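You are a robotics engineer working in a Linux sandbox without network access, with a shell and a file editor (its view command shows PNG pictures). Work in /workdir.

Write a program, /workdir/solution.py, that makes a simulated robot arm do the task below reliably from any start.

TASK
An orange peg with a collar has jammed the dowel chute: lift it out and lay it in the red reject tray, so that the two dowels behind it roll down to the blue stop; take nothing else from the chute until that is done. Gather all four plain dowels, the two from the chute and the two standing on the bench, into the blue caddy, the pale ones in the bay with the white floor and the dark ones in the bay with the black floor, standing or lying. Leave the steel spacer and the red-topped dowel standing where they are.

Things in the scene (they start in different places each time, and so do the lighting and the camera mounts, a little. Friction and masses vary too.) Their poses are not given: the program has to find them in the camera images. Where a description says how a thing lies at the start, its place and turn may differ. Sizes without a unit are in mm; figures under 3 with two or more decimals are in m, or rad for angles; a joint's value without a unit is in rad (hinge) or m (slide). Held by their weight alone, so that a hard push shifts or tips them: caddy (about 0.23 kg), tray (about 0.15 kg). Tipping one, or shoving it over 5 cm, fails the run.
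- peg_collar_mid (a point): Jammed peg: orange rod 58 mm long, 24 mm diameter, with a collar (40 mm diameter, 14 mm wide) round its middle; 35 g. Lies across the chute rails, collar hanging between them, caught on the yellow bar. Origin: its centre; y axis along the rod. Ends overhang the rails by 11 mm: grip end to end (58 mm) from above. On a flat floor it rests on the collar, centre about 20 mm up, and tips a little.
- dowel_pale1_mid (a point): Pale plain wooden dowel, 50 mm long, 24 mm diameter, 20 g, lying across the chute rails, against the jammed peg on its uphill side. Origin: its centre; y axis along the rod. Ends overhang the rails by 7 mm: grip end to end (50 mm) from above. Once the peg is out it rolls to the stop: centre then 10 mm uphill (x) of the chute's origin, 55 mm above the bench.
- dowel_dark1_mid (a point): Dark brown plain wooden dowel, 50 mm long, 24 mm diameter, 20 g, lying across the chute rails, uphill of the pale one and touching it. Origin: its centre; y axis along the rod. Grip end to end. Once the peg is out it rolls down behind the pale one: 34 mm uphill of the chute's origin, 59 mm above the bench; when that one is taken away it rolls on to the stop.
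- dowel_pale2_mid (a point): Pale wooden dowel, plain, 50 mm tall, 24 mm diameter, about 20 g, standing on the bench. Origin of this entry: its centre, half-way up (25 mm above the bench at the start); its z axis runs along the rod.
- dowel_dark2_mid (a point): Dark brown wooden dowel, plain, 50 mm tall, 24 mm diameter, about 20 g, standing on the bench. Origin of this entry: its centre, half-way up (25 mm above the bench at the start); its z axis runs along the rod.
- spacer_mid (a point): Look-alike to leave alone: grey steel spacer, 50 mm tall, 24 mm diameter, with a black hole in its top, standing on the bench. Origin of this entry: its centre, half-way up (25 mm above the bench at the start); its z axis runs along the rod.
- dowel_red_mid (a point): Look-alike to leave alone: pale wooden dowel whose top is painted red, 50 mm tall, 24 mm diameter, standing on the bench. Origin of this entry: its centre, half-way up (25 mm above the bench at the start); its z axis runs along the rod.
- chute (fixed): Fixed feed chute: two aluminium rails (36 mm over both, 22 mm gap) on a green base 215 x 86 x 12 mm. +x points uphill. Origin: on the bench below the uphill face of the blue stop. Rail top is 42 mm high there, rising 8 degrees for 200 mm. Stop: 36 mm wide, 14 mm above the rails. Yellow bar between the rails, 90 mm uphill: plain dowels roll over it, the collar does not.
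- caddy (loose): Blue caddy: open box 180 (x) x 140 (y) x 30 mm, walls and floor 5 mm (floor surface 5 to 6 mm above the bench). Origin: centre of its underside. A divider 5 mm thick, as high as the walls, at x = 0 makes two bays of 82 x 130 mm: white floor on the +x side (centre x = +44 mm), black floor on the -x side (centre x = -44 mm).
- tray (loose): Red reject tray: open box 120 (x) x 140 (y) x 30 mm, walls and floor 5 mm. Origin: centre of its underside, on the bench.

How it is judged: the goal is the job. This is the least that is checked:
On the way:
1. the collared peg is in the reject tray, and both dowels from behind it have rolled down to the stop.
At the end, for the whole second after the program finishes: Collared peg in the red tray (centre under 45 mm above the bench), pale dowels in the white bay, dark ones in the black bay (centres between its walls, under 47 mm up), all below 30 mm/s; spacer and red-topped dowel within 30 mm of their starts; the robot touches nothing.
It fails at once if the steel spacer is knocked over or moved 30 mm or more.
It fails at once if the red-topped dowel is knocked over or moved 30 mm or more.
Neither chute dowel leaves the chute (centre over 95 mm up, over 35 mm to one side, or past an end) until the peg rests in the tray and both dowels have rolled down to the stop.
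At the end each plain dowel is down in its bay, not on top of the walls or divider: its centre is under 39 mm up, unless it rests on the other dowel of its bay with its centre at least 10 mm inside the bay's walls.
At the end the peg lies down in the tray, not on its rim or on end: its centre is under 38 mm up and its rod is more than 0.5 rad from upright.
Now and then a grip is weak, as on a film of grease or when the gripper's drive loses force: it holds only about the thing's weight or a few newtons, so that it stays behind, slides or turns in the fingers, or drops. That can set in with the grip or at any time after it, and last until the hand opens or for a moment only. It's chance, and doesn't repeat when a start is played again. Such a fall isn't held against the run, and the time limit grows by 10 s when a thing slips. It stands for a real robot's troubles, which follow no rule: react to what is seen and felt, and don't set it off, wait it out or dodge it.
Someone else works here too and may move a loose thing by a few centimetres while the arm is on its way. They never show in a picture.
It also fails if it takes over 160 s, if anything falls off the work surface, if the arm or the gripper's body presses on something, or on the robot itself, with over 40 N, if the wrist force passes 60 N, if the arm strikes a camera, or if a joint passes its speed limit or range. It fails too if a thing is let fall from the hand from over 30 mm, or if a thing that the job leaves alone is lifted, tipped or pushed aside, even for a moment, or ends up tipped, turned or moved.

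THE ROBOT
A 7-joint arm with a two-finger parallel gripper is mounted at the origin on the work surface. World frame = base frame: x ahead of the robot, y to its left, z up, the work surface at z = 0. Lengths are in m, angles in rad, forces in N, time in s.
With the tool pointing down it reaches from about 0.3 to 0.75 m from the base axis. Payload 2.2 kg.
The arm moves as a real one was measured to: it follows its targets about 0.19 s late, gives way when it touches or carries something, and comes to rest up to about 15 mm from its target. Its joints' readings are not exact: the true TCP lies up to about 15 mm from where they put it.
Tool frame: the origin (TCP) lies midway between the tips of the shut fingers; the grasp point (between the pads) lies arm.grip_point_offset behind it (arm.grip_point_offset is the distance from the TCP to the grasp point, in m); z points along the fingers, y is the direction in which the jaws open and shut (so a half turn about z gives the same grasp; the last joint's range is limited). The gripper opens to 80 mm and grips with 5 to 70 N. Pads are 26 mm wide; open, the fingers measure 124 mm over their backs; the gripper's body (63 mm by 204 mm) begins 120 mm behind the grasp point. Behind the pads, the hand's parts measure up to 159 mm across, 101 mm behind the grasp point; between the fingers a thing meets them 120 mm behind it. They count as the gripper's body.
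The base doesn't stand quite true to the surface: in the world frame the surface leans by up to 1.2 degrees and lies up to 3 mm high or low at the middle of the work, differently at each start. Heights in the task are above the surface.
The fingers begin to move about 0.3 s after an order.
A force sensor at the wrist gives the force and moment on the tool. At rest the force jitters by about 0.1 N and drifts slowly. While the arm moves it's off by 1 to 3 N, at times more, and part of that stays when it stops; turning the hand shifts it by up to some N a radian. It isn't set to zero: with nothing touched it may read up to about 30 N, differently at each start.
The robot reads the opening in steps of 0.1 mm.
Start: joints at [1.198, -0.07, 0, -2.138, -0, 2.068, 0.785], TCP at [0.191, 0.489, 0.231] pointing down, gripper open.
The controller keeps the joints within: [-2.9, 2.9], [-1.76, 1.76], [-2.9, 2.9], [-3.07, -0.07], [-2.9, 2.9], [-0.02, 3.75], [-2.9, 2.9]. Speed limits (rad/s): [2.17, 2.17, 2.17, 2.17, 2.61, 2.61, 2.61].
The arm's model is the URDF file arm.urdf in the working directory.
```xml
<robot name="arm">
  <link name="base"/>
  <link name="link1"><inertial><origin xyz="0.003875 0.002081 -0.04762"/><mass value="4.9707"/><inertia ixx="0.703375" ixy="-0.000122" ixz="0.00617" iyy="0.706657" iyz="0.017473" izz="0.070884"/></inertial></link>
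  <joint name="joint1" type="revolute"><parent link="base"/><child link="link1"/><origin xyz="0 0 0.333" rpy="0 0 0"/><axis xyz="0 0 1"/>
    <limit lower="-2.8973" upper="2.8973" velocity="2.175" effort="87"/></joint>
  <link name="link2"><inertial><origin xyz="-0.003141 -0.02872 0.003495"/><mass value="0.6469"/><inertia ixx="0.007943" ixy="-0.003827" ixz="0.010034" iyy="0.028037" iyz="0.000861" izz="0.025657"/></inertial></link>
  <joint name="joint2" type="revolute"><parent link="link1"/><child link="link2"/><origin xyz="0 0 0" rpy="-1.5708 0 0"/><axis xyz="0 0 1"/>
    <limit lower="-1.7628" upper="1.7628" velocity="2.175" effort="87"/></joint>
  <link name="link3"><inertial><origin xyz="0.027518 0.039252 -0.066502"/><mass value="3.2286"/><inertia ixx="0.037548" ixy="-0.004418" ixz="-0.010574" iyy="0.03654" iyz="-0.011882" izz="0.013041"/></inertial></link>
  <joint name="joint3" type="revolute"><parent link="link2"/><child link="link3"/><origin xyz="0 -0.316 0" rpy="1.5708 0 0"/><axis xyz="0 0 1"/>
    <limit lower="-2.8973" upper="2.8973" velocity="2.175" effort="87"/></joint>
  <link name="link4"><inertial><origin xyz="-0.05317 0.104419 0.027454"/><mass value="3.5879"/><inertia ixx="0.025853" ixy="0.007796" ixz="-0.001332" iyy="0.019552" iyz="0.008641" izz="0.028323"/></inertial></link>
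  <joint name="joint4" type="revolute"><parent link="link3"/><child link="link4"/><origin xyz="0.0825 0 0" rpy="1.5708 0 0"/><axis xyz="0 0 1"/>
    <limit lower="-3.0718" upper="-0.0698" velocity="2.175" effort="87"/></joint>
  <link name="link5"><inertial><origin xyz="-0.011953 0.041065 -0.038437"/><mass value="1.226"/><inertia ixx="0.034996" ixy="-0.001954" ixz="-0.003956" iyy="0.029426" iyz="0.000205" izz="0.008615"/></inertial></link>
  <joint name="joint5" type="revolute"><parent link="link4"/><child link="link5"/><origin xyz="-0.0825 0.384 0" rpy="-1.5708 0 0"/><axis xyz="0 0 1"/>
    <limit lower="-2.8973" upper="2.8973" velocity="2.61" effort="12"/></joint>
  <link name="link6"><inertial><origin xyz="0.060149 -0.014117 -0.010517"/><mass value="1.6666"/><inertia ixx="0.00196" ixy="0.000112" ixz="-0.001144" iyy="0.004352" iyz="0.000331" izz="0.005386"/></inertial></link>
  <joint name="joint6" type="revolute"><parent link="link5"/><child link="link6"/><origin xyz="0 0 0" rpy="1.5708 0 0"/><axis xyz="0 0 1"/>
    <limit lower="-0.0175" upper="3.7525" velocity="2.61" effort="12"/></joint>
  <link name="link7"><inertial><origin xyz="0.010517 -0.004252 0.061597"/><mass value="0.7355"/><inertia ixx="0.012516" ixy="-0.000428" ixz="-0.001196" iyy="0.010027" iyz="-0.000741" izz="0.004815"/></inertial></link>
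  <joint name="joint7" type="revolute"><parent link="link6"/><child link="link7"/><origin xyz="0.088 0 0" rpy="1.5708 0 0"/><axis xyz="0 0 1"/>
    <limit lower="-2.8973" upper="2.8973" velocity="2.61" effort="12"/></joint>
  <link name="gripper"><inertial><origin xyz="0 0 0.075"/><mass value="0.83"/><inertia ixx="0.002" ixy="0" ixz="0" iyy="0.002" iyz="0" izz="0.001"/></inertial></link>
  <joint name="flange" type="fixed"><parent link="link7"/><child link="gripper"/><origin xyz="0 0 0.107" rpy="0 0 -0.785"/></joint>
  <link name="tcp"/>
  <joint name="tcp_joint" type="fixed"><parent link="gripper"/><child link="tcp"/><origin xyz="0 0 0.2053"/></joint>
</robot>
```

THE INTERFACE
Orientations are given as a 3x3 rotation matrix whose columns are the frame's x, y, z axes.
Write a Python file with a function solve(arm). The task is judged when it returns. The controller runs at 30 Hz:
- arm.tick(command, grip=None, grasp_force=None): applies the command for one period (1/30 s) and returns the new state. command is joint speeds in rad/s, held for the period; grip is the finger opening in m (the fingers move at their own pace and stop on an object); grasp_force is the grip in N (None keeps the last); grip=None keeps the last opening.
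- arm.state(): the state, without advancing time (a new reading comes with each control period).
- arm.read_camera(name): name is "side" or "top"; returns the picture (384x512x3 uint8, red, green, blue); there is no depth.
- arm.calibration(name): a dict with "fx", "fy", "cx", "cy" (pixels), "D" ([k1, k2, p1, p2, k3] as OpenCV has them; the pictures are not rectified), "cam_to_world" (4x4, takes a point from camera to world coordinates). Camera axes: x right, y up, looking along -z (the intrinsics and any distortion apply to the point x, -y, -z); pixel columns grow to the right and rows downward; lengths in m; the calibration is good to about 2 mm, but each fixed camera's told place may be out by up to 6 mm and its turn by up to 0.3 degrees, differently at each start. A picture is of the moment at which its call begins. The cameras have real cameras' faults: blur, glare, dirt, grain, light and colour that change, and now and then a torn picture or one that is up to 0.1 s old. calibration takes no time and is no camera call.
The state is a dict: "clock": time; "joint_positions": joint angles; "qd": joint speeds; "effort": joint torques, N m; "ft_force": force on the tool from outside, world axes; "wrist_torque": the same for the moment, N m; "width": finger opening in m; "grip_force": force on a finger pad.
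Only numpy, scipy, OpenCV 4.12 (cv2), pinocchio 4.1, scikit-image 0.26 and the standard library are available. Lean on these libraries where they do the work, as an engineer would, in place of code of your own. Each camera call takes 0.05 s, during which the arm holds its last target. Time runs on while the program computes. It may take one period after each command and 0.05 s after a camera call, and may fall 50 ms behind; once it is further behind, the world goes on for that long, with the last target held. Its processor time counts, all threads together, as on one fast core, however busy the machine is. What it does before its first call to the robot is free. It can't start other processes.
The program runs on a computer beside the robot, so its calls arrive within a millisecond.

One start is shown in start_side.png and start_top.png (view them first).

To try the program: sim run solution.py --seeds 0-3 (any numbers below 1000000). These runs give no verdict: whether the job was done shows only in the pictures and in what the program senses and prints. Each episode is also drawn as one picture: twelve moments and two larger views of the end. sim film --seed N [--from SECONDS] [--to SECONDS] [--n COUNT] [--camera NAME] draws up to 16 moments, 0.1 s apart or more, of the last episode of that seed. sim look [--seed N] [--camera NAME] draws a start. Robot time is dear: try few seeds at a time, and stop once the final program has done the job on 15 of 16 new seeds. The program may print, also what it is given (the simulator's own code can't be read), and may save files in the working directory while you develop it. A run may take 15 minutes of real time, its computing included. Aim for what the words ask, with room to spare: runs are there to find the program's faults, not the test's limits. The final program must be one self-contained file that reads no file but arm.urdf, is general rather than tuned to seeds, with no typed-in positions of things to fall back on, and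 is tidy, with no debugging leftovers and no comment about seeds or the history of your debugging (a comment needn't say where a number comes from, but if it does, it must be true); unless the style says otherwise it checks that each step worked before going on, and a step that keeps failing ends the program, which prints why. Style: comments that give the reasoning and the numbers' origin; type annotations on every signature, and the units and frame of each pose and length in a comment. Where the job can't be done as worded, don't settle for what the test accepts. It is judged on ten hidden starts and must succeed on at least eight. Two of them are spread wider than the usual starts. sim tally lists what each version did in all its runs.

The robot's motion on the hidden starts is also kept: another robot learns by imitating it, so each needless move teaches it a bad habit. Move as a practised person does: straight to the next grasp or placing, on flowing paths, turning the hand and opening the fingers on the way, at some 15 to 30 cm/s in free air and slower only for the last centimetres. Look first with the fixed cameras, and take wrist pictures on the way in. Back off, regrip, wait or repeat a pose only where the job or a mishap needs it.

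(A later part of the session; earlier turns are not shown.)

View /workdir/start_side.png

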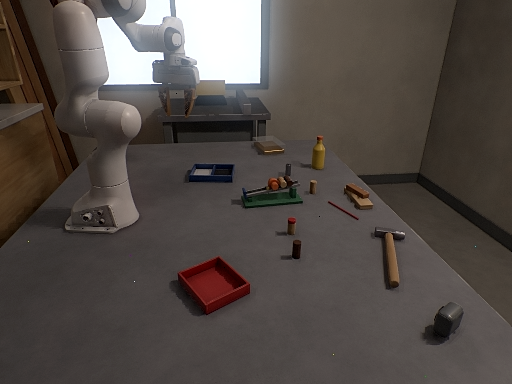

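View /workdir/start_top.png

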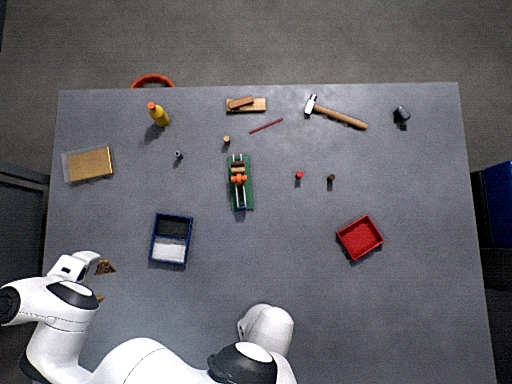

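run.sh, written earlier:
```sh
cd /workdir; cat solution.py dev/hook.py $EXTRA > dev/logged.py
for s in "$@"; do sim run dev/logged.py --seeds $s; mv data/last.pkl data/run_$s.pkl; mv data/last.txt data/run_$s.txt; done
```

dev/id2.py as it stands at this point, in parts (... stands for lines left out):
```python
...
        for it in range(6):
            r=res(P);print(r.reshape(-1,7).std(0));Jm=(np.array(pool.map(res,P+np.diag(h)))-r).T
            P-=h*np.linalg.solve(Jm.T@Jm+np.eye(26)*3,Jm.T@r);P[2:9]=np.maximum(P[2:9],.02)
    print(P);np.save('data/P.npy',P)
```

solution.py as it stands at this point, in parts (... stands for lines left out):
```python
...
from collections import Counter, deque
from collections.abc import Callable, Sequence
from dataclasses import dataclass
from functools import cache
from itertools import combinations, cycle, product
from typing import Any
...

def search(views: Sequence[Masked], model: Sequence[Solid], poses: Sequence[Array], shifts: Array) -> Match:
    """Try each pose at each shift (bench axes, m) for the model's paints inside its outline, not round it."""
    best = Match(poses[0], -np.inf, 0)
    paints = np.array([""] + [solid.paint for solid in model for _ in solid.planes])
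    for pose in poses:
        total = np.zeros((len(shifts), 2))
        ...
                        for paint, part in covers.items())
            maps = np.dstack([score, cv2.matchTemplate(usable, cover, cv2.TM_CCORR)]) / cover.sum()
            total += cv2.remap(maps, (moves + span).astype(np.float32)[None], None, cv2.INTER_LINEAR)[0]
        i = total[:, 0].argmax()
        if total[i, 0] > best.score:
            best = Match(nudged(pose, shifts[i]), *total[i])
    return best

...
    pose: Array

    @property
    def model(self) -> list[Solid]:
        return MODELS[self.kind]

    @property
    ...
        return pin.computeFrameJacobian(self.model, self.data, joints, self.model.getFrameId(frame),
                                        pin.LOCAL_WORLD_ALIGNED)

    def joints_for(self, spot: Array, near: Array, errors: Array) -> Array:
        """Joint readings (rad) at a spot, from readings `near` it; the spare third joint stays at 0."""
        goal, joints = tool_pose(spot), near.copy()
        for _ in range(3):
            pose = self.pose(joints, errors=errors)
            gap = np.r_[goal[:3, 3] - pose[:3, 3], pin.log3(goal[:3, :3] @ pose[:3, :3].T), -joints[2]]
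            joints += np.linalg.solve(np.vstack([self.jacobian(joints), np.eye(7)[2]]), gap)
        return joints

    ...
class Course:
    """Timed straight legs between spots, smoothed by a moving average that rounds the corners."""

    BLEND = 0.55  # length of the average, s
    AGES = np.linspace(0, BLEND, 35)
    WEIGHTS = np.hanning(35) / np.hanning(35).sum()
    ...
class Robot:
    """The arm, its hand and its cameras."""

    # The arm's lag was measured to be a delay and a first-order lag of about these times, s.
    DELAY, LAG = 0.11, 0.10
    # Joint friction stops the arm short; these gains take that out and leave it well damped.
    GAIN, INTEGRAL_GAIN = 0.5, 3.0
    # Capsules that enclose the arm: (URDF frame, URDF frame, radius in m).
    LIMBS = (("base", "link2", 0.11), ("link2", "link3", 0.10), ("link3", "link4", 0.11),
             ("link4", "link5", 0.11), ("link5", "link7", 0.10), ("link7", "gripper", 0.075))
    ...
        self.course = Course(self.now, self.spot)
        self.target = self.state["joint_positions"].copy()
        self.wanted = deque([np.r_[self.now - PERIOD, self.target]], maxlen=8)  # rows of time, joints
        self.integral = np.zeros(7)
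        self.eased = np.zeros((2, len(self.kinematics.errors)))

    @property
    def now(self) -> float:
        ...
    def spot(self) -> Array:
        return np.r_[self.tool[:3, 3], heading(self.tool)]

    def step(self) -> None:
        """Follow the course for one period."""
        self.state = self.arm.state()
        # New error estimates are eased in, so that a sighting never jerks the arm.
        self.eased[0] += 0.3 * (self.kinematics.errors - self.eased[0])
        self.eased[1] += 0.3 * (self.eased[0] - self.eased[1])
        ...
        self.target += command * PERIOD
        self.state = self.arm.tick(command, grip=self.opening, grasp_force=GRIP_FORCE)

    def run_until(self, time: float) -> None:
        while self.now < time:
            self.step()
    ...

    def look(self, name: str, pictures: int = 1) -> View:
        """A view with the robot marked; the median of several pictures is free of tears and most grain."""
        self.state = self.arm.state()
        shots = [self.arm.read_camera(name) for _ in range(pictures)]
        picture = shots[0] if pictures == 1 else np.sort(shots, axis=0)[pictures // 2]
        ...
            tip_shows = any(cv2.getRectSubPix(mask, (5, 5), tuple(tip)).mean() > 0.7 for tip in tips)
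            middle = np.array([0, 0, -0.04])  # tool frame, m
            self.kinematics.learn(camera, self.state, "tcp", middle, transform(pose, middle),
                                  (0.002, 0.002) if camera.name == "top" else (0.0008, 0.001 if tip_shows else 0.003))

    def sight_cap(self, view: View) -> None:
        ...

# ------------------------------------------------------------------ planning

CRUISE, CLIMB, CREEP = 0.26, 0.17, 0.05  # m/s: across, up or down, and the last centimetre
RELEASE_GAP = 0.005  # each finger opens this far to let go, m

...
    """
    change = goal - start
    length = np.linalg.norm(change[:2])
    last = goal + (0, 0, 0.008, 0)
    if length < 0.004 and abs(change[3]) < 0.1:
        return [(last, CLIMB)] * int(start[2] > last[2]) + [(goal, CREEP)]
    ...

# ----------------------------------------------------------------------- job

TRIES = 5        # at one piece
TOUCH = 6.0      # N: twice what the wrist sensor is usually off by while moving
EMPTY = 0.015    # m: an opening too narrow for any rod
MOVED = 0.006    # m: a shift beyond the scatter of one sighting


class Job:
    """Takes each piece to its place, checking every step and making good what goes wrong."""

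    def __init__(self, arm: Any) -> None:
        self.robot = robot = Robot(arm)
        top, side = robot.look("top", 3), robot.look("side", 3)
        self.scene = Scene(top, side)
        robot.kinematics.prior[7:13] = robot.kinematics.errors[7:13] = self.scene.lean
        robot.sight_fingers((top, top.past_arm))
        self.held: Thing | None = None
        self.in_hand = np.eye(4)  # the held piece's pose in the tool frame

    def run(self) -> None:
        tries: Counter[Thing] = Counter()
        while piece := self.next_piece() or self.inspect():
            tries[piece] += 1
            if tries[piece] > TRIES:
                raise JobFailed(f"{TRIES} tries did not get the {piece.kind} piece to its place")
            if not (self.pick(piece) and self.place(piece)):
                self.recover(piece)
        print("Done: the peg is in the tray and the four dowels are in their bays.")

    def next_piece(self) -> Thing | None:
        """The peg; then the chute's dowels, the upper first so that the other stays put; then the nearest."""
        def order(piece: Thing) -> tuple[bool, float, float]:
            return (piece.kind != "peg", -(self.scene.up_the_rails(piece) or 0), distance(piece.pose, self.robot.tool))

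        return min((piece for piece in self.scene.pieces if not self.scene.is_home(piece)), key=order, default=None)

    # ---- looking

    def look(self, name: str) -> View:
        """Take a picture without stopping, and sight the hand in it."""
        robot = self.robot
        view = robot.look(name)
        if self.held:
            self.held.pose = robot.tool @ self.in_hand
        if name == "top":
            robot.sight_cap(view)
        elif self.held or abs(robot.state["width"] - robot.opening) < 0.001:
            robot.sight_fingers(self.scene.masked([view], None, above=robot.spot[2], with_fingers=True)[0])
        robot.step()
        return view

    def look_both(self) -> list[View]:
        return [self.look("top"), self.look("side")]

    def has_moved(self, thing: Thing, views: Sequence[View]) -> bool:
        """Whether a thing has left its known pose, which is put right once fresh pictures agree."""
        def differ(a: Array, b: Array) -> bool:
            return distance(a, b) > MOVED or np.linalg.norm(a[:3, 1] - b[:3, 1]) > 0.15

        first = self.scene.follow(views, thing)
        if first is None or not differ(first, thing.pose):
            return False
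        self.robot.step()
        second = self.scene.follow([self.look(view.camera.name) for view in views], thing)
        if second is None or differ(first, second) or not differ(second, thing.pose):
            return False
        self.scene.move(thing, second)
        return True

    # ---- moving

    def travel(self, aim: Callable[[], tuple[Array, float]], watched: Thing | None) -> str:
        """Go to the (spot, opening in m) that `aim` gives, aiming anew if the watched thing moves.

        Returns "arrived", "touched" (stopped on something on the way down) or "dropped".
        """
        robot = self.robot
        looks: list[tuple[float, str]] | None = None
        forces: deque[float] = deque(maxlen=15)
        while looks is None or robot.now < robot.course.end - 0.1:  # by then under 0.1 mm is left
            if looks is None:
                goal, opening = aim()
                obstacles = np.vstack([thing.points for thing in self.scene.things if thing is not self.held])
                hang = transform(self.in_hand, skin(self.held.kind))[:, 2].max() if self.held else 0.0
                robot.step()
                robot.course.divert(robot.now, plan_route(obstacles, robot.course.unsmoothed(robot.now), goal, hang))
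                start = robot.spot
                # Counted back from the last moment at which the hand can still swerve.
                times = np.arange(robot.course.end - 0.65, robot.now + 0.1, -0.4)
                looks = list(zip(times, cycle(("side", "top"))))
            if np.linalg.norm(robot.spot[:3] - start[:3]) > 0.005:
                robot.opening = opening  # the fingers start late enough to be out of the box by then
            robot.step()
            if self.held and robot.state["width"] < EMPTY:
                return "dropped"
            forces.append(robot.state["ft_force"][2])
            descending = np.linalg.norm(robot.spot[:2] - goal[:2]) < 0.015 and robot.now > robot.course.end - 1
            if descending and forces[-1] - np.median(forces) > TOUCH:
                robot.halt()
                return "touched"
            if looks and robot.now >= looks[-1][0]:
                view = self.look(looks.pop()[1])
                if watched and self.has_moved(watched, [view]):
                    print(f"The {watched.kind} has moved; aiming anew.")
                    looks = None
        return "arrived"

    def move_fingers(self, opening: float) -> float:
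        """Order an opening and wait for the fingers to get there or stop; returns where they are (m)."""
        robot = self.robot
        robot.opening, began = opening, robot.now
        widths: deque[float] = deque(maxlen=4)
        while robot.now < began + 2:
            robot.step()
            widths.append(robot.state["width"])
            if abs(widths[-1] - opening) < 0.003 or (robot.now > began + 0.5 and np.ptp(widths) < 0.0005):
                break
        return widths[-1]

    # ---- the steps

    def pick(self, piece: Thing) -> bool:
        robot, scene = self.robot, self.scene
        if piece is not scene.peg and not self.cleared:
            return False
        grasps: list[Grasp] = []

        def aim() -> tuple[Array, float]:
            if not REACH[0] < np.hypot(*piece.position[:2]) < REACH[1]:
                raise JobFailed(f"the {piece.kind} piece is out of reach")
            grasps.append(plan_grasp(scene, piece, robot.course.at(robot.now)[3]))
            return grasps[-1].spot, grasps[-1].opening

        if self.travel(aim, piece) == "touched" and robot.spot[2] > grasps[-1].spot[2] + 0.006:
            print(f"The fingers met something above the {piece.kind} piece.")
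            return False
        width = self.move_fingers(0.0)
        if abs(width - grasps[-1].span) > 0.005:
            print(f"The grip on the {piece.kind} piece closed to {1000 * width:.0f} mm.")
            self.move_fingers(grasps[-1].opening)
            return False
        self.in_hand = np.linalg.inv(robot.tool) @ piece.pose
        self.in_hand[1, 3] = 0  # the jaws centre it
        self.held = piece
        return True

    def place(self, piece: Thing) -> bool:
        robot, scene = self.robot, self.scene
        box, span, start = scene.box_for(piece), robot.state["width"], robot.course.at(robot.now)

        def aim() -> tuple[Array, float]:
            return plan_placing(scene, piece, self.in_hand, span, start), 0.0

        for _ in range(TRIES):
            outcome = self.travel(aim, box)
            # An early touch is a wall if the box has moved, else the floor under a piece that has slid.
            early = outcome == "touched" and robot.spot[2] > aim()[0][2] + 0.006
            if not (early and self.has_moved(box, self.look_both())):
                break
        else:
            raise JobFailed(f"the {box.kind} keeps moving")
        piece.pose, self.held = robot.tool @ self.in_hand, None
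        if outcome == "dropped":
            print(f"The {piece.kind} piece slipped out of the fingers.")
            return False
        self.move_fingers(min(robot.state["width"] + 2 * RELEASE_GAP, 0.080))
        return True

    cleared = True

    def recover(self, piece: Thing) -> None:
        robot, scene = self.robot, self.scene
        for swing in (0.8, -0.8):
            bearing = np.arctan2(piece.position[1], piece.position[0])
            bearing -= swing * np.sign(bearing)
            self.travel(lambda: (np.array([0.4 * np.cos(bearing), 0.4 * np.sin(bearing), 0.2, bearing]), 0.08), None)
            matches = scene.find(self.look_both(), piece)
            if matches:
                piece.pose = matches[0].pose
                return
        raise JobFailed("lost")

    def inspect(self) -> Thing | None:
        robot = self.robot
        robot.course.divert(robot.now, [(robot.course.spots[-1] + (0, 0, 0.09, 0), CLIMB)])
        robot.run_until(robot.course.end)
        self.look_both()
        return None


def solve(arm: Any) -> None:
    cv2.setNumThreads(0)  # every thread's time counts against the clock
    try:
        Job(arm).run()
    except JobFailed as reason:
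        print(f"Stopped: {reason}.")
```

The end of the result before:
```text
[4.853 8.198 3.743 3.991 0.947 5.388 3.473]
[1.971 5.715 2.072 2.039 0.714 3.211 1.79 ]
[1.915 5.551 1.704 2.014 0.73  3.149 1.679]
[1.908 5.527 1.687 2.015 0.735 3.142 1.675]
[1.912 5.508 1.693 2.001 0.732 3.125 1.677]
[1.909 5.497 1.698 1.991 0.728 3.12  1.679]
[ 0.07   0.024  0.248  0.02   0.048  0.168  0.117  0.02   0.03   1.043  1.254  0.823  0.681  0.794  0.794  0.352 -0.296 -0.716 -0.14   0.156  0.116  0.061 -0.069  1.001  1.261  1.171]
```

```bash
cd /workdir; cat > dev/servo3.py <<'E'
import sys;sys.path.insert(0,'dev');sys.path.insert(0,'.')
from id2 import *
import solution as S
np.set_printoptions(precision=1,suppress=True,linewidth=200)
P=np.load('data/P.npy');q0=np.array([1.198,-.07,0,-2.138,0,2.068,.785])
goals=[(.56,.035,.057,.1,.13),(.39,.26,.012,.1,.08),(.49,.03,.05,.1,.10),(.36,-.4,.008,-.5,.075),(.63,.3,.017,-.5,.085),(.4,-.45,.02,.5,.085),(.7,-.1,.017,.5,.085)]
def test(a):
    blend,ma,mb,fr,kp,ki,dl,pre=a
    S.Course.BLEND=blend;S.Course.AGES=np.linspace(0,blend,35)
    s=Sim(q0,P);c=S.Course(0,np.array([.191,.4885,.2305,1.198]));qr=q0;I=0;H=[np.r_[-1,q0]];out=[];z=.23;cm=0
    for g in goals:
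        p=c.spots[-1];G4=np.array(g[:4]);c.divert(s.t,[(np.r_[p[:2],z,p[3]],.17),(np.r_[g[:2],g[4],g[3]],.26),(G4+(0,0,.012,0),.15),(G4,.04)]);z=g[4]
        looks=list(np.arange(c.end-.9,s.t+.1,-.45));E=[]
        while s.t<c.end+.6:
            look=looks and s.t>looks[-1];t=s.t+(pre if look else 0)
            x=c.at(t);h=.03;a_,b_=c.at(t+h),c.at(t-h);qr=ik(x[:3],Rz(x[3]),qr);H.append(np.r_[t,qr]);Hh=np.array(H[-9:])
            Jt=np.vstack([pin.computeFrameJacobian(m,D2,qr,F,pin.LOCAL_WORLD_ALIGNED),np.eye(7)[2]]);Ji=np.linalg.inv(Jt)[:,[0,1,2,5]]
            v=Ji@(a_-b_)/2/h;acc=Ji@(a_+b_-2*x)/h/h
            M=pin.crba(m,D2,qr);M=np.triu(M)+np.triu(M,1).T+.1*np.eye(7)*[1,1,1,1,1,.3,.3];J=pin.computeFrameJacobian(m,D2,qr,G,pin.LOCAL_WORLD_ALIGNED)
            K=np.diag([40,30,50,25,35,25,10.])+J.T@np.diag([500]*3+[19]*3)@J;B=1.17*(np.diag([4,6,5,5,3,2,1.])+J.T@np.diag([37]*3+[2]*3)@J)
            e=np.array([np.interp(s.t-dl,Hh[:,0],Hh[:,j+1]) for j in range(7)])-s.read();I=I+ki*e/30
            new=qr+np.linalg.solve(K,ma*M@acc+(B@v if mb<0 else 0)+fr*np.array([1,1.2,.8,.7,.8,.8,.35])*np.tanh(v/.04))+max(mb,0)*v+kp*e+I
            cm=max(cm,abs(new-s.qt).max()*30);s.qt=new;s.run(1/30)
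            if look:looks.pop();s.run(.05)
            E.append(np.r_[s.t-c.end,(fk(s.read())[0]-c.at(s.t-dl)[:3])*1e3,(fk(s.read())[0]-G4[:3])[2]*1e3])
        E=np.array(E);out.append(np.r_[abs(E[:,1:4]).max(0),abs(E[(E[:,0]>-.9)&(E[:,4]<30),1:4]).max(0),abs(E[E[:,0]>.4,1:4]).max(0),-E[E[:,0]>-.9,4].min()])
    o=np.max(out,0);return f'{a} all {o[:3]} last30 {o[3:6]} rest {o[6:9]} under {o[9]:.1f}'
A=[(.55,0,.1,0,.5,3,.11,0),(.7,0,.1,0,.5,3,.11,0)]+[(.7,1,mb,fr,kp,ki,dl,pre) for mb,fr,kp,ki,dl,pre in[(.1,0,.5,3,.11,0),(-1,0,.5,3,.11,0),(-1,0,.5,3,.11,.025),(-1,1,.5,3,.11,.025),(-1,1,.5,2,.11,.025),(-1,.7,.5,2,.11,.025),(-1,.7,.5,3,.11,.025),(-1,.5,.5,3,.11,.025),(-1,.7,.8,3,.11,.025),(-1,.7,.8,4,.11,.025),(-1,.7,.3,3,.11,.025),(-1,.7,.5,3,.11,0),(.1,.7,.5,3,.11,.025)]]
with Pool(4) as p:print('\n'.join(p.map(test,A)))
E
OPENBLAS_NUM_THREADS=1 python3 dev/servo3.py
```

```text
(0.55, 0, 0.1, 0, 0.5, 3, 0.11, 0) all [10.4 15.5 12.7] last30 [5.1 7.4 8.3] rest [2.8 1.9 1.8] under 4.0
(0.7, 0, 0.1, 0, 0.5, 3, 0.11, 0) all [ 9.4 11.7 13.3] last30 [4.9 5.6 6.5] rest [2.3 1.4 2.3] under 2.9
(0.7, 1, 0.1, 0, 0.5, 3, 0.11, 0) all [8.4 7.3 9.6] last30 [6.7 2.9 6.7] rest [2.6 1.5 2.7] under 3.2
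(0.7, 1, -1, 0, 0.5, 3, 0.11, 0) all [6.9 5.7 8.7] last30 [5.9 2.4 4.5] rest [1.5 0.8 1.8] under 1.8
(0.7, 1, -1, 0, 0.5, 3, 0.11, 0.025) all [7.1 6.5 7.1] last30 [6.9 3.9 4. ] rest [1.4 0.6 1.3] under 1.3
(0.7, 1, -1, 1, 0.5, 3, 0.11, 0.025) all [3.1 3.  2.6] last30 [1.6 2.  1.5] rest [1.3 0.9 0.9] under -0.3
(0.7, 1, -1, 1, 0.5, 2, 0.11, 0.025) all [2.8 3.1 2.2] last30 [1.5 2.  1.4] rest [1.  0.9 0.9] under -0.5
(0.7, 1, -1, 0.7, 0.5, 2, 0.11, 0.025) all [4.  5.3 4.3] last30 [2.  2.  1.3] rest [0.7 0.9 1.1] under -0.3
(0.7, 1, -1, 0.7, 0.5, 3, 0.11, 0.025) all [4.1 4.3 4.7] last30 [1.9 2.  1.2] rest [0.7 0.5 0.9] under 0.3
(0.7, 1, -1, 0.5, 0.5, 3, 0.11, 0.025) all [4.8 6.  5.4] last30 [3.2 2.4 1.6] rest [0.7 0.9 0.9] under 0.6
(0.7, 1, -1, 0.7, 0.8, 3, 0.11, 0.025) all [3.8 4.2 4.1] last30 [2.  2.1 2.1] rest [0.5 0.7 1. ] under 0.3
(0.7, 1, -1, 0.7, 0.8, 4, 0.11, 0.025) all [3.8 4.2 4. ] last30 [2.  3.4 2.4] rest [0.6 0.6 0.6] under 0.5
(0.7, 1, -1, 0.7, 0.3, 3, 0.11, 0.025) all [4.3 4.7 4.4] last30 [1.9 2.1 1.2] rest [0.8 0.5 0.7] under 0.3
(0.7, 1, -1, 0.7, 0.5, 3, 0.11, 0) all [4.6 5.4 4.6] last30 [1.9 2.4 1.8] rest [0.6 0.6 0.7] under 0.7
(0.7, 1, 0.1, 0.7, 0.5, 3, 0.11, 0.025) all [5.2 5.1 5.1] last30 [4.7 3.1 3.5] rest [1.7 0.7 1.8] under 1.8
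```

```bash
cd /workdir; cat > dev/ed.py <<'E'
class Ed:
    def __init__(s): s.t=open('/workdir/solution.py').read()
    def r(s,a,b):
        assert s.t.count(a)==1,(s.t.count(a),a);s.t=s.t.replace(a,b)
    def between(s,a,b,new):
        assert s.t.count(a)==1,a;i=s.t.index(a);j=s.t.index(b,i);s.t=s.t[:i]+new+s.t[j:]
    def save(s): open('/workdir/solution.py','w').write(s.t)
E
python3 - <<'E'
import sys;sys.path.insert(0,'dev')
from ed import Ed
e=Ed()
e.r("        i = total[:, 0].argmax()\n        if total[i, 0] > best.score:\n            best = Match(nudged(pose, shifts[i]), *total[i])",
"        # Where two poses explain the same pixels, the one that claims fewer others wins.\n        merits = total @ (1, -0.2)\n        i = merits.argmax()\n        if merits[i] > most:\n            best, most = Match(nudged(pose, shifts[i]), *total[i]), merits[i]")
e.r("    best = Match(poses[0], -np.inf, 0)\n","    best, most = Match(poses[0], 0, 0), -np.inf\n")
e.r("BLEND = 0.55","BLEND = 0.7")
e.r('''    def joints_for(''','''    def joint_change(self, joints: Array) -> Array:
        """7x7 map to joint changes from the TCP's shift (m) and turn (rad) and the spare third joint's change."""
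        return np.linalg.inv(np.vstack([self.jacobian(joints), np.eye(7)[2]]))

    def joints_for(''')
e.r("joints += np.linalg.solve(np.vstack([self.jacobian(joints), np.eye(7)[2]]), gap)","joints += self.joint_change(joints) @ gap")
e.between("    # The arm's lag was","    # Capsules",'''    # Fitted to logged motion: after a delay, the arm is drawn to its target by springs and
    # dampers at the joints and at the flange, against dry friction. SI units.
    DELAY = 0.11
    JOINT_SPRING, FLANGE_SPRING = np.diag([40, 30, 50, 25, 35, 25, 10]), np.diag([500] * 3 + [19] * 3)
    JOINT_DAMPER, FLANGE_DAMPER = np.diag([4.7, 7, 5.9, 5.9, 3.5, 2.3, 1.2]), np.diag([43] * 3 + [2.3] * 3)
    ROTOR_INERTIA = np.diag([0.1] * 5 + [0.03] * 2)
    FRICTION = np.array([1.0, 1.2, 0.8, 0.7, 0.8, 0.8, 0.35])
    GAIN, INTEGRAL_GAIN = 0.5, 2.5  # feedback on what is left, kept low because of the delay
''')
e.between("    def step(self)","    def run_until",'''    def _lead(self, joints: Array, time: float) -> Array:
        """How far (rad) the target must lead the joints for the springs to drive the course's motion."""
        kinematics = self.kinematics
        before, here, after = (self.course.at(time + k * PERIOD) for k in (-1, 0, 1))
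        by_spot = kinematics.joint_change(joints)[:, [0, 1, 2, 5]]
        speed = by_spot @ (after - before) / (2 * PERIOD)
        acceleration = by_spot @ (after - 2 * here + before) / PERIOD ** 2
        flange = kinematics.jacobian(joints, "gripper")
        torque = ((pin.crba(kinematics.model, kinematics.data, joints) + self.ROTOR_INERTIA) @ acceleration
                  + (self.JOINT_DAMPER + flange.T @ self.FLANGE_DAMPER @ flange) @ speed
                  + 0.8 * self.FRICTION * np.tanh(speed / 0.04))  # not all of it, as friction varies
        return np.linalg.solve(self.JOINT_SPRING + flange.T @ self.FLANGE_SPRING @ flange, torque)

    def step(self, ahead: float = 0.0) -> None:
        """Follow the course for one period, aiming `ahead` (s) of the clock."""
        self.state = self.arm.state()
        time = self.now + ahead
        # New error estimates are eased in, so that a sighting never jerks the arm.
        self.eased[0] += 0.3 * (self.kinematics.errors - self.eased[0])
        self.eased[1] += 0.3 * (self.eased[0] - self.eased[1])
        joints = self.kinematics.joints_for(self.course.at(time), self.wanted[-1][1:], self.eased[1])
        self.wanted.append(np.r_[time, joints])
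        times, *columns = np.transpose(self.wanted)
        due = [np.interp(self.now - self.DELAY, times, column) for column in columns]
        behind = due - self.state["joint_positions"]
        # Friction is worth up to 30 mrad; more would only press on whatever stops the arm.
        self.integral = np.clip(self.integral + self.INTEGRAL_GAIN * PERIOD * behind, -0.035, 0.035)
        target = joints + self._lead(joints, time) + self.GAIN * behind + self.integral
        command = (target - self.target) / PERIOD
        command /= max(1, np.max(np.abs(command) / (0.8 * self.kinematics.model.velocityLimit)))
        self.target += command * PERIOD
        self.state = self.arm.tick(command, grip=self.opening, grasp_force=GRIP_FORCE)
        self.lifts.append(self.state["ft_force"][2])

''')
e.r("        self.integral = np.zeros(7)\n","        self.integral = np.zeros(7)\n        self.lifts: deque[float] = deque(maxlen=15)  # the last half second's upward force on the tool, N\n")
e.r('''        self.state = self.arm.state()
        shots''','''        if self.now > self.course.times[0]:
            self.step(ahead=0.025)  # the target stands still for the camera's 0.05 s: split the difference
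        shots''')
e.r("0.001 if tip_shows else 0.003","0.001 if tip_shows else 0.005")
e.r("CRUISE, CLIMB, CREEP = 0.26, 0.17, 0.05","CRUISE, CLIMB, CREEP = 0.27, 0.17, 0.05")
e.r("last = goal + (0, 0, 0.008, 0)","last = goal + (0, 0, 0.010, 0)")
e.between("TRIES = 5","def solve(",'''TRIES = 5       # at one piece
TOUCH = 6.0     # N: twice what the wrist sensor is usually off by while moving
EMPTY = 0.015   # m: an opening too narrow for any rod
EARLY = 0.006   # m: a touch this far above the goal is beyond the error of a sighted hand
AT_STOP = 0.045  # m up the rails: past the centre of the second dowel in the queue, 36 mm


class Outcome(Enum):
    """How a move ended."""

    ARRIVED = auto()
    TOUCHED = auto()   # stopped on something on the way down
    LOOSE = auto()     # the grip went slack before the piece was off its seat
    DROPPED = auto()


def differ(a: Array, b: Array) -> bool:
    """Whether two poses are further apart than sightings of a still thing scatter: 6 mm or 0.2 rad."""
    return bool(distance(a, b) > 0.006 or np.linalg.norm(np.cross(a[:3, 1], b[:3, 1])) > 0.2)


class Job:
    """Takes each piece to its place, checking every step and making good what goes wrong."""

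    def __init__(self, arm: Any) -> None:
        self.robot = robot = Robot(arm)
        top, side = robot.look("top", 3), robot.look("side", 3)
        self.scene = Scene(top, side)
        robot.kinematics.prior[7:13] = robot.kinematics.errors[7:13] = self.scene.lean
        robot.sight_fingers((top, top.past_arm))
        self.held: Thing | None = None
        self.in_hand = np.eye(4)  # the held piece's pose in the tool frame
        self.unconfirmed: dict[Thing, Array] = {}  # pieces yet to be seen at rest, with their latest poses
        self.jam_cleared = False

    def run(self) -> None:
        tries: Counter[Thing] = Counter()
        while piece := self.next_piece() or self.inspect():
            tries[piece] += 1
            if tries[piece] > TRIES:
                raise JobFailed(f"{TRIES} tries did not get the {piece.name} to its place")
            if not (self.pick(piece) and self.place(piece)):
                self.recover(piece)
        print("Done: the peg is in the tray and the four dowels are in their bays.")

    def next_piece(self) -> Thing | None:
        """The peg; then the chute's dowels, the upper first so that the other stays put; then the nearest."""
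        def order(piece: Thing) -> tuple[bool, float, float]:
            return piece.kind != "peg", -(self.scene.up_the_rails(piece) or 0), distance(piece.pose, self.robot.tool)

        return min((piece for piece in self.scene.pieces if not self.scene.is_home(piece)), key=order, default=None)

    # Looking. A step follows each stretch of computing, so that the arm keeps moving.

    def look(self, name: str) -> View:
        """Take a picture and sight the hand in it."""
        robot = self.robot
        view = robot.look(name)
        if self.held:
            self.held.pose = robot.tool @ self.in_hand
        if name == "top":
            robot.sight_cap(view)
        elif abs(robot.state["width"] - robot.opening) < 0.001:  # the fingers are empty and still
            robot.sight_fingers(self.scene.masked([view], None, above=robot.spot[2], with_fingers=True)[0])
        robot.step()
        return view

    def look_both(self) -> list[View]:
        return [self.look("top"), self.look("side")]

    def has_moved(self, thing: Thing, views: Sequence[View]) -> bool:
        """Whether a thing has left its known pose, which is put right once fresh pictures agree."""
        first = self.scene.follow(views, thing)
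        if first is None or not differ(first, thing.pose):
            return False
        second = self.scene.follow([self.look(view.camera.name) for view in views], thing)
        if second is None or differ(first, second) or not differ(second, thing.pose):
            return False
        print(f"The {thing.name} has moved by {1000 * distance(second, thing.pose):.0f} mm.")
        self.scene.move(thing, second)
        return True

    def confirm(self, views: Sequence[View]) -> None:
        """Tick off the unconfirmed pieces that show where they were expected or last seen."""
        for piece, latest in list(self.unconfirmed.items()):
            self.robot.step()
            pose = self.scene.follow(views, piece)
            if pose is not None and differ(pose, latest):
                self.unconfirmed[piece] = pose
            elif pose is not None:
                piece.pose = pose
                del self.unconfirmed[piece]

    def may_take(self, piece: Thing) -> bool:
        """Dowels stay in the chute until the peg has been seen in the tray and they at the stop."""
        scene = self.scene
        self.jam_cleared |= (scene.is_home(scene.peg)
                             and self.unconfirmed.keys().isdisjoint([scene.peg, *scene.queued])
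                             and all((scene.up_the_rails(dowel) or 0) < AT_STOP for dowel in scene.queued))
        return self.jam_cleared or piece not in scene.queued

    # Moving.

    def travel(self, aim: Callable[[], tuple[Array, float]], watched: Thing | None) -> Outcome:
        """Go to the (spot, opening in m) that `aim` gives, aiming anew if the watched thing moves."""
        robot = self.robot
        start = robot.course.at(robot.now)
        looks: list[tuple[float, str]] | None = None
        while looks is None or robot.now < robot.course.end - 0.12:  # by then under 0.1 mm is left
            if looks is None:
                goal, opening = aim()
                robot.step()
                obstacles = np.vstack([thing.points for thing in self.scene.things if thing is not self.held])
                hang = transform(self.in_hand, skin(self.held.kind))[:, 2].max() if self.held else 0.0
                robot.course.divert(robot.now, plan_route(obstacles, robot.course.unsmoothed(robot.now), goal, hang))
                # Two looks a second, counted back from the last moment at which the hand can swerve.
                times = np.arange(robot.course.end - 0.8, robot.now + 0.3, -0.5)
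                looks = list(zip(times, cycle(("side", "top"))))
            just_begun = np.linalg.norm(robot.spot[:3] - start[:3]) < 0.004
            if not just_begun:
                robot.opening = opening  # the fingers start late enough to be out of the box by then
            robot.step()
            if self.held and robot.state["width"] < EMPTY:
                return Outcome.DROPPED
            if self.held and just_begun and robot.state["grip_force"] < GRIP_FORCE / 4:
                robot.halt()
                return Outcome.LOOSE
            descending = np.linalg.norm(robot.spot[:2] - goal[:2]) < 0.015 and robot.now > robot.course.end - 1
            if descending and robot.lifts[-1] - np.median(robot.lifts) > TOUCH:
                robot.halt()
                return Outcome.TOUCHED
            if looks and robot.now >= looks[-1][0]:
                views = [self.look(looks.pop()[1])]
                if watched and self.has_moved(watched, views):
                    looks = None
                else:
                    self.confirm(views)
        return Outcome.ARRIVED

    def move_fingers(self, opening: float) -> float:
        """Order an opening and wait for the fingers to get there or stop; returns where they are (m)."""
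        robot = self.robot
        robot.opening, began = opening, robot.now
        if self.unconfirmed:
            self.confirm(self.look_both())  # fits into the fingers' 0.3 s of delay
        widths: deque[float] = deque(maxlen=3)
        while robot.now < began + 2:
            robot.step()
            widths.append(robot.state["width"])
            stopped = robot.now > began + 0.5 and len(widths) == 3 and np.ptp(widths) < 0.0005
            if stopped or abs(widths[-1] - opening) < 0.003:
                break
        return widths[-1]

    def rise(self) -> None:
        """Come to rest with the fingertips above everything that the job handles."""
        robot = self.robot
        spot = robot.course.unsmoothed(robot.now)
        spot[2] = max(spot[2], 0.12)  # m; the chute with its load is 90 mm high
        robot.course.divert(robot.now, [(spot, CLIMB)])
        robot.run_until(robot.course.end - 0.1)

    # The steps.

    def pick(self, piece: Thing) -> bool:
        """Reach for a piece and grip it; False if that didn't work."""
        robot, scene = self.robot, self.scene
        grasps: list[Grasp] = []

        def aim() -> tuple[Array, float]:
            if not REACH[0] < np.hypot(*piece.position[:2]) < REACH[1]:
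                raise JobFailed(f"the {piece.name} is out of reach")
            grasps.append(plan_grasp(scene, piece, robot.course.unsmoothed(robot.now)[3]))
            return grasps[-1].spot, grasps[-1].opening

        if self.travel(aim, piece) is Outcome.TOUCHED and robot.spot[2] > grasps[-1].spot[2] + EARLY:
            print(f"The fingers met something above the {piece.name}.")
            return False
        if not self.may_take(piece):
            print("The peg has not been seen in the tray with both dowels at the stop.")
            return False
        width = self.move_fingers(0.0)
        if abs(width - grasps[-1].span) > 0.006:  # the pads give about 2 mm
            print(f"The grip on the {piece.name} closed to {1000 * width:.0f} mm.")
            self.move_fingers(grasps[-1].opening)
            return False
        self.held, self.in_hand = piece, np.linalg.inv(robot.tool) @ piece.pose
        self.in_hand[1, 3] = 0  # the jaws centre it
        self.unconfirmed.pop(piece, None)
        return True

    def place(self, piece: Thing) -> bool:
        """Carry the held piece to its box and let go of it on the floor; False if it is lost on the way."""
        robot, scene = self.robot, self.scene
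        box, span, start = scene.box_for(piece), robot.state["width"], robot.course.at(robot.now)

        def aim() -> tuple[Array, float]:
            return plan_placing(scene, piece, self.in_hand, span, start), 0.0

        if not self.jam_cleared:
            # With the peg out, the dowels should show one behind the other at the stop.
            for dowel, place in zip(scene.queued, (RADIUS, 3 * RADIUS)):
                self.unconfirmed[dowel] = scene.chute.pose @ RAILS @ make_pose((place, 0, RADIUS))
        for _ in range(TRIES):
            outcome = self.travel(aim, box)
            if outcome is Outcome.LOOSE:
                print(f"The grip on the {piece.name} went slack; gripping again.")
                self.move_fingers(span + 2 * RELEASE_GAP)
                self.move_fingers(0.0)
                continue
            # An early touch is a wall if the box has moved, else the floor under a piece that has slid.
            early = outcome is Outcome.TOUCHED and robot.spot[2] > aim()[0][2] + EARLY
            if not (early and self.has_moved(box, self.look_both())):
                break
        else:
            raise JobFailed(f"the {piece.name} can't be got to the {box.name}")
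        piece.pose, self.held = robot.tool @ self.in_hand, None
        if outcome is Outcome.DROPPED:
            print(f"The {piece.name} slipped out of the fingers.")
            return False
        self.move_fingers(robot.state["width"] + 2 * RELEASE_GAP)
        self.unconfirmed[piece] = piece.pose
        return True

    def seek(self, piece: Thing) -> Match | None:
        """Search the bench for a piece until two looks agree, as it may still be rolling."""
        scene, last = self.scene, None
        for _ in range(10):
            views = self.look_both()
            self.confirm(views)
            matches = scene.find(views, piece)
            if not matches or (last and not differ(last.pose, matches[0].pose)):
                return matches[0] if matches else None
            last = matches[0]
        return None

    def recover(self, piece: Thing) -> None:
        """Find a piece again after a mishap, moving the arm aside only if it is in the way."""
        robot, scene = self.robot, self.scene
        if robot.opening == 0:
            robot.opening = 0.06
        self.rise()
        scene.things.remove(piece)  # its old pose must not blank out part of the pictures
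        self.unconfirmed.pop(piece, None)
        # Whatever else could have rolled or been knocked must be seen again, or it might pass for the piece.
        self.unconfirmed |= {other: other.pose for other in scene.pieces
                             if other is not piece and (other.kind == piece.kind or scene.up_the_rails(other))}
        match = self.seek(piece)
        if not match or match.score < 0.55 or not self.may_take(piece):
            bearing = np.arctan2(piece.position[1], piece.position[0])
            for aside in bearing + np.copysign(0.75, bearing) * np.array([-1, 1]):
                # Swung this far round the base, the arm hides none of the place from the top camera.
                vantage = np.array([0.42 * np.cos(aside), 0.42 * np.sin(aside), 0.17, aside])
                robot.course.divert(robot.now, [(vantage, CRUISE)])
                robot.run_until(robot.course.end - 0.1)
                if match := self.seek(piece):
                    break
            else:
                raise JobFailed(f"the {piece.name} is nowhere to be seen within reach")
        piece.pose = match.pose
        scene.things.append(piece)
        self.has_moved(scene.box_for(piece), self.look_both())

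    def inspect(self) -> Thing | None:
        """Lift the hand clear and look the finished work over; returns a piece that is out of place."""
        self.rise()
        unseen = set(self.unconfirmed)
        self.unconfirmed = {piece: piece.pose for piece in self.scene.pieces}
        for _ in range(2):
            if self.unconfirmed:
                self.confirm(self.look_both())
        for piece in self.scene.pieces:
            if piece in unseen and piece in self.unconfirmed:
                print(f"The {piece.name} does not show where it was put.")
                self.recover(piece)
        return self.next_piece()


''')
e.r("from functools","from enum import Enum, auto\nfrom functools")
e.r('''    @property
    def model(''','''    @property
    def name(self) -> str:
        return f"{self.kind} dowel" if self.kind in ("pale", "dark") else self.kind

    @property
    def model(''')
e.r('''            if pose is not None and differ(pose, latest):
                self.unconfirmed[piece] = pose
            elif pose is not None:
                piece.pose = pose
                del self.unconfirmed[piece]
''','''            if pose is None:
                continue
            self.unconfirmed[piece] = pose
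            if not differ(pose, latest):
                piece.pose = pose
                if (self.scene.up_the_rails(piece) or 0) < AT_STOP:  # higher up it has yet to roll
                    del self.unconfirmed[piece]
''')
e.save()
E
sh dev/run.sh 0 2 4; grep -v sight data/run_0.txt
```

```text
seed 0: ran (41.34 s, 0.71 s of it while the program computed)
  peaks (forces smoothed over 0.04 s; joint_speed as a share of its limit): {'wrist_N': 1.84, 'joint_speed': 0.63}
  printed:
    Done: the peg is in the tray and the four dowels are in their bays.
seed 0 drawn, picture: /workdir/pics/film_25_0.png
1 run
seed 2: ran (12.72 s, 0.74 s of it while the program computed)
  peaks (forces smoothed over 0.04 s; joint_speed as a share of its limit): {'wrist_N': 1.93, 'joint_speed': 0.27}; upsets: ['tray was moved 19 mm at 2.7 s']
  printed:
    The tray has moved by 18 mm.
    The peg has not been seen in the tray with both dowels at the stop.
    Traceback (most recent call last):
      File "/workdir/dev/logged.py", line 1400, in solve
        try:_solve(A())
            ~~~~~~^^^^^
      File "/workdir/dev/logged.py", line 1366, in solve
        Job(arm).run()
        ~~~~~~~~~~~~^^
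      File "/workdir/dev/logged.py", line 1125, in run
        self.recover(piece)
        ~~~~~~~~~~~~^^^^^^^
      File "/workdir/dev/logged.py", line 1332, in recover
        match = self.seek(piece)
      File "/workdir/dev/logged.py", line 1315, in seek
        matches = scene.find(views, piece)
      File "/workdir/dev/logged.py", line 1386, in g
        r=o(self,*a,**k);f(self,r,*a);return r
                         ~^^^^^^^^^^^
      File "/workdir/dev/logged.py", line 1393, in <lambda>
        wrap(Scene,'find',lambda s,r,v,t:(L['follow'].append((len(L['pics']),[x.camera.name for x in v],s.things.index(t),[(x.kind,x.pose) for x in s.things],J[0].robot.kinematics.errors)),ev(' find',t.kind,[((m.pose[:3,3]*1e3).round().tolist(),round(float(m.score),2),round(float(m.seen),2)) for m in r])))
                                                                                                        ~~~~~~~~~~~~~~^^^
    ValueError: Thing(kind='dark', pose=array([[ 1. ,  0.1, -0.1,  0.5],
           [-0.1,  1. ,  0. ,  0.1],
           [ 0.1,  0. ,  1. ,  0.1],
           [ 0. ,  0. ,  0. ,  1. ]])) is not in list
seed 2 drawn, picture: /workdir/pics/film_26_2.png
1 run
seed 4: ran (14.06 s, 0.84 s of it while the program computed)
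  peaks (forces smoothed over 0.04 s; joint_speed as a share of its limit): {'wrist_N': 11.31, 'joint_speed': 0.28}
  printed:
    The peg has not been seen in the tray with both dowels at the stop.
    Traceback (most recent call last):
      File "/workdir/dev/logged.py", line 1400, in solve
        try:_solve(A())
            ~~~~~~^^^^^
      File "/workdir/dev/logged.py", line 1366, in solve
        Job(arm).run()
        ~~~~~~~~~~~~^^
      File "/workdir/dev/logged.py", line 1125, in run
        self.recover(piece)
        ~~~~~~~~~~~~^^^^^^^
      File "/workdir/dev/logged.py", line 1332, in recover
        match = self.seek(piece)
      File "/workdir/dev/logged.py", line 1315, in seek
        matches = scene.find(views, piece)
      File "/workdir/dev/logged.py", line 1386, in g
        r=o(self,*a,**k);f(self,r,*a);return r
                         ~^^^^^^^^^^^
      File "/workdir/dev/logged.py", line 1393, in <lambda>
        wrap(Scene,'find',lambda s,r,v,t:(L['follow'].append((len(L['pics']),[x.camera.name for x in v],s.things.index(t),[(x.kind,x.pose) for x in s.things],J[0].robot.kinematics.errors)),ev(' find',t.kind,[((m.pose[:3,3]*1e3).round().tolist(),round(float(m.score),2),round(float(m.seen),2)) for m in r])))
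                                                                                                        ~~~~~~~~~~~~~~^^^
    ValueError: Thing(kind='dark', pose=array([[ 1. ,  0.1, -0.1,  0.5],
           [-0.1,  1. ,  0. ,  0.1],
           [ 0.1,  0. ,  1. ,  0.1],
           [ 0. ,  0. ,  0. ,  1. ]])) is not in list
seed 4 drawn, picture: /workdir/pics/film_27_4.png
1 run
0.93 survey [('chute', [428.0, -123.0]), ('tray', [398.0, 359.0]), ('caddy', [376.0, -348.0]), ('peg', [531.0, -138.0]), ('pale', [562.0, -142.0]), ('dark', [586.0, -146.0]), ('pale', [669.0, -63.0]), ('dark', [551.0, 80.0]), ('red-top', [654.0, -256.0]), ('spacer', [662.0, 291.0])]
1.68     follow peg ['top'] [-0.5  0.1 -0.1]
2.20     follow peg ['side'] [ 0.4 -0.1  0.1]
2.68     follow peg ['top'] [-2.4  0.4 -0.3]
3.20     follow peg ['side'] [ 0.6 -0.1  0.1]
3.68     follow peg ['top'] None
4.20     follow peg ['side'] [ 0.8 -0.1  0.1]
4.77 travel peg Outcome.ARRIVED [ 528.9 -138.6   56.9   -8.2] goal [ 528.4 -137.3   56.7]
5.43  fingers 56.1 gf 20.0 dF [ 0.1 -0.1  0.2] [ 528.6 -138.5   56.6]
6.35     follow tray ['side'] [-0.8  1.5  0. ]
6.38     follow pale ['side'] [-37.8   5.5  -5.4]
6.42     follow dark ['side'] [-41.2   6.   -5.8]
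6.83     follow tray ['top'] [-0.  -0.1  0. ]
6.87     follow pale ['top'] None
6.90     follow dark ['top'] None
7.35     follow tray ['side'] [-0.4  1.1  0. ]
7.38     follow pale ['side'] [-121.8   17.9  -17.3]
7.42     follow dark ['side'] [-123.3   18.1  -17.5]
7.83     follow tray ['top'] None
7.87     follow pale ['top'] [-122.    17.9  -17.3]
7.90     follow dark ['top'] [-120.9   17.7  -17.2]
8.35     follow tray ['side'] [-0.7  0.7  0. ]
8.92 travel tray Outcome.ARRIVED [397.5 358.8  13.9  -8.2] goal [398.5 359.1  13.1]
9.35  fingers 64.2 gf 0.0 dF [ 0.1 -0.4  0.3] [397.7 358.9  13.9]
10.10     follow dark ['side'] [-2.1  0.3 -0.3]
10.13     follow peg ['side'] None
10.62     follow dark ['top'] [-0.5  0.1 -0.1]
10.65     follow peg ['top'] None
11.10     follow dark ['side'] [-1.4  0.2 -0.2]
11.13     follow peg ['side'] [-2.8 45.7  0. ]
11.62     follow dark ['top'] None
11.65     follow peg ['top'] [-7.4  2.5  0. ]
12.10     follow dark ['side'] [-2.1  0.3 -0.3]
12.13     follow peg ['side'] [-5.1  1.7  0. ]
12.67 travel dark Outcome.ARRIVED [ 470.9 -129.9   51.3   -8.6] goal [ 470.3 -128.8   51.3]
13.40  fingers 47.9 gf 20.0 dF [-0.4 -0.   0. ] [ 470.2 -128.9   50.7]
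14.08     follow caddy ['top'] [0.4 0.2 0. ]
14.60     follow caddy ['side'] [ 0.3 -0.1  0. ]
15.08     follow caddy ['top'] None
15.60     follow caddy ['side'] [ 0.3 -0.3  0. ]
16.17 travel caddy Outcome.ARRIVED [ 379.1 -395.4    9.2  -97.7] goal [ 380.9 -395.2    8.6]
16.60  fingers 56.1 gf 0.0 dF [ 0.1 -0.1  0.4] [ 379.1 -395.4    9.2]
17.28     follow pale ['top'] [ 0.1 -0.   0. ]
17.32     follow dark ['top'] None
17.77     follow pale ['side'] [ 0.1 -0.   0. ]
17.80     follow dark ['side'] [ 4.  -3.5  0. ]
18.28     follow pale ['top'] [67.2 -9.9  9.5]
18.40     follow pale ['top'] None
18.78     follow pale ['side'] [ 0. -0.  0.]
19.32 travel pale Outcome.ARRIVED [ 439.8 -123.1   47.2   -8.5] goal [ 440.3 -124.4   47.8]
20.05  fingers 48.1 gf 20.0 dF [-0. -0.  0.] [ 439.7 -123.2   47.1]
20.70     follow caddy ['top'] [0.4 0.4 0. ]
21.18     follow caddy ['side'] [ 0.4 -0.2  0. ]
21.70     follow caddy ['top'] None
22.18     follow caddy ['side'] [ 0.5 -0.3  0. ]
22.75 travel caddy Outcome.ARRIVED [ 391.4 -305.5    8.8  -97.7] goal [ 393.1 -305.3    8.5]
23.18  fingers 56.2 gf 0.0 dF [-0.3 -0.   0.6] [ 391.5 -305.5    8.9]
24.03     follow pale ['top'] [ 0.  -0.1  0. ]
24.07     follow pale ['top'] None
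24.52     follow pale ['side'] [0.  0.3 0. ]
24.55     follow pale ['side'] [1.3 1.1 0. ]
25.03     follow pale ['top'] None
25.52     follow pale ['side'] [0.2 0.6 0. ]
26.08 travel pale Outcome.ARRIVED [667.9 -62.3  18.  -97.7] goal [669.4 -63.4  17. ]
26.88  fingers 21.6 gf 20.0 dF [-0.1 -0.1  0.2] [667.9 -62.8  18. ]
27.40     follow caddy ['side'] [0.6 0.1 0. ]
27.88     follow caddy ['top'] [ 0.2 -0.   0. ]
28.40     follow caddy ['side'] [0.5 0.3 0. ]
28.88     follow caddy ['top'] None
29.40     follow caddy ['side'] [0.7 0.2 0. ]
29.93 travel caddy Outcome.ARRIVED [ 341.9 -299.2   22.9   -8. ] goal [ 342.5 -298.5   23.1]
30.37  fingers 29.7 gf 0.0 dF [ 0.3 -0.3  0.7] [ 342.3 -298.6   22.9]
30.98     follow dark ['side'] [-0.   0.8  0. ]
31.02     follow pale ['side'] None
31.47     follow dark ['top'] None
31.50     follow pale ['top'] None
31.98     follow dark ['side'] [0.  0.8 0. ]
32.02     follow pale ['side'] [6.8 4.  0. ]
32.47     follow dark ['top'] None
32.50     follow pale ['top'] [5.7 3.7 0. ]
32.98     follow dark ['side'] [0.3 3.2 0. ]
33.52 travel dark Outcome.ARRIVED [549.3  80.   17.4  -7.8] goal [550.7  80.   17. ]
34.32  fingers 21.6 gf 20.0 dF [0.  0.  0.1] [549.4  79.9  17.4]
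35.07     follow caddy ['side'] [0.8 0.3 0. ]
35.58     follow caddy ['top'] [0.3 0.2 0. ]
36.07     follow caddy ['side'] [0.7 0.3 0. ]
36.58     follow caddy ['top'] None
37.07     follow caddy ['side'] [0.4 0.3 0. ]
37.63 travel caddy Outcome.ARRIVED [ 330.9 -386.7   22.7   -8. ] goal [ 331.5 -385.9   22.5]
38.07  fingers 29.7 gf 0.0 dF [-0.5  0.3  0.3] [ 331.  -386.6   22.7]
39.53     follow peg ['top', 'side'] [ 0.8 -0.3  0. ]
39.57     follow pale ['top', 'side'] [0. 2. 0.]
39.60     follow dark ['top', 'side'] [0.2 7.1 0. ]
39.63     follow pale ['top', 'side'] [1.7 3.3 0. ]
39.67     follow dark ['top', 'side'] [2.2 6.7 0. ]
39.93     follow dark ['top', 'side'] [0.2 7.1 0. ]
39.97     follow dark ['top', 'side'] [2.4 4.9 0. ]
```

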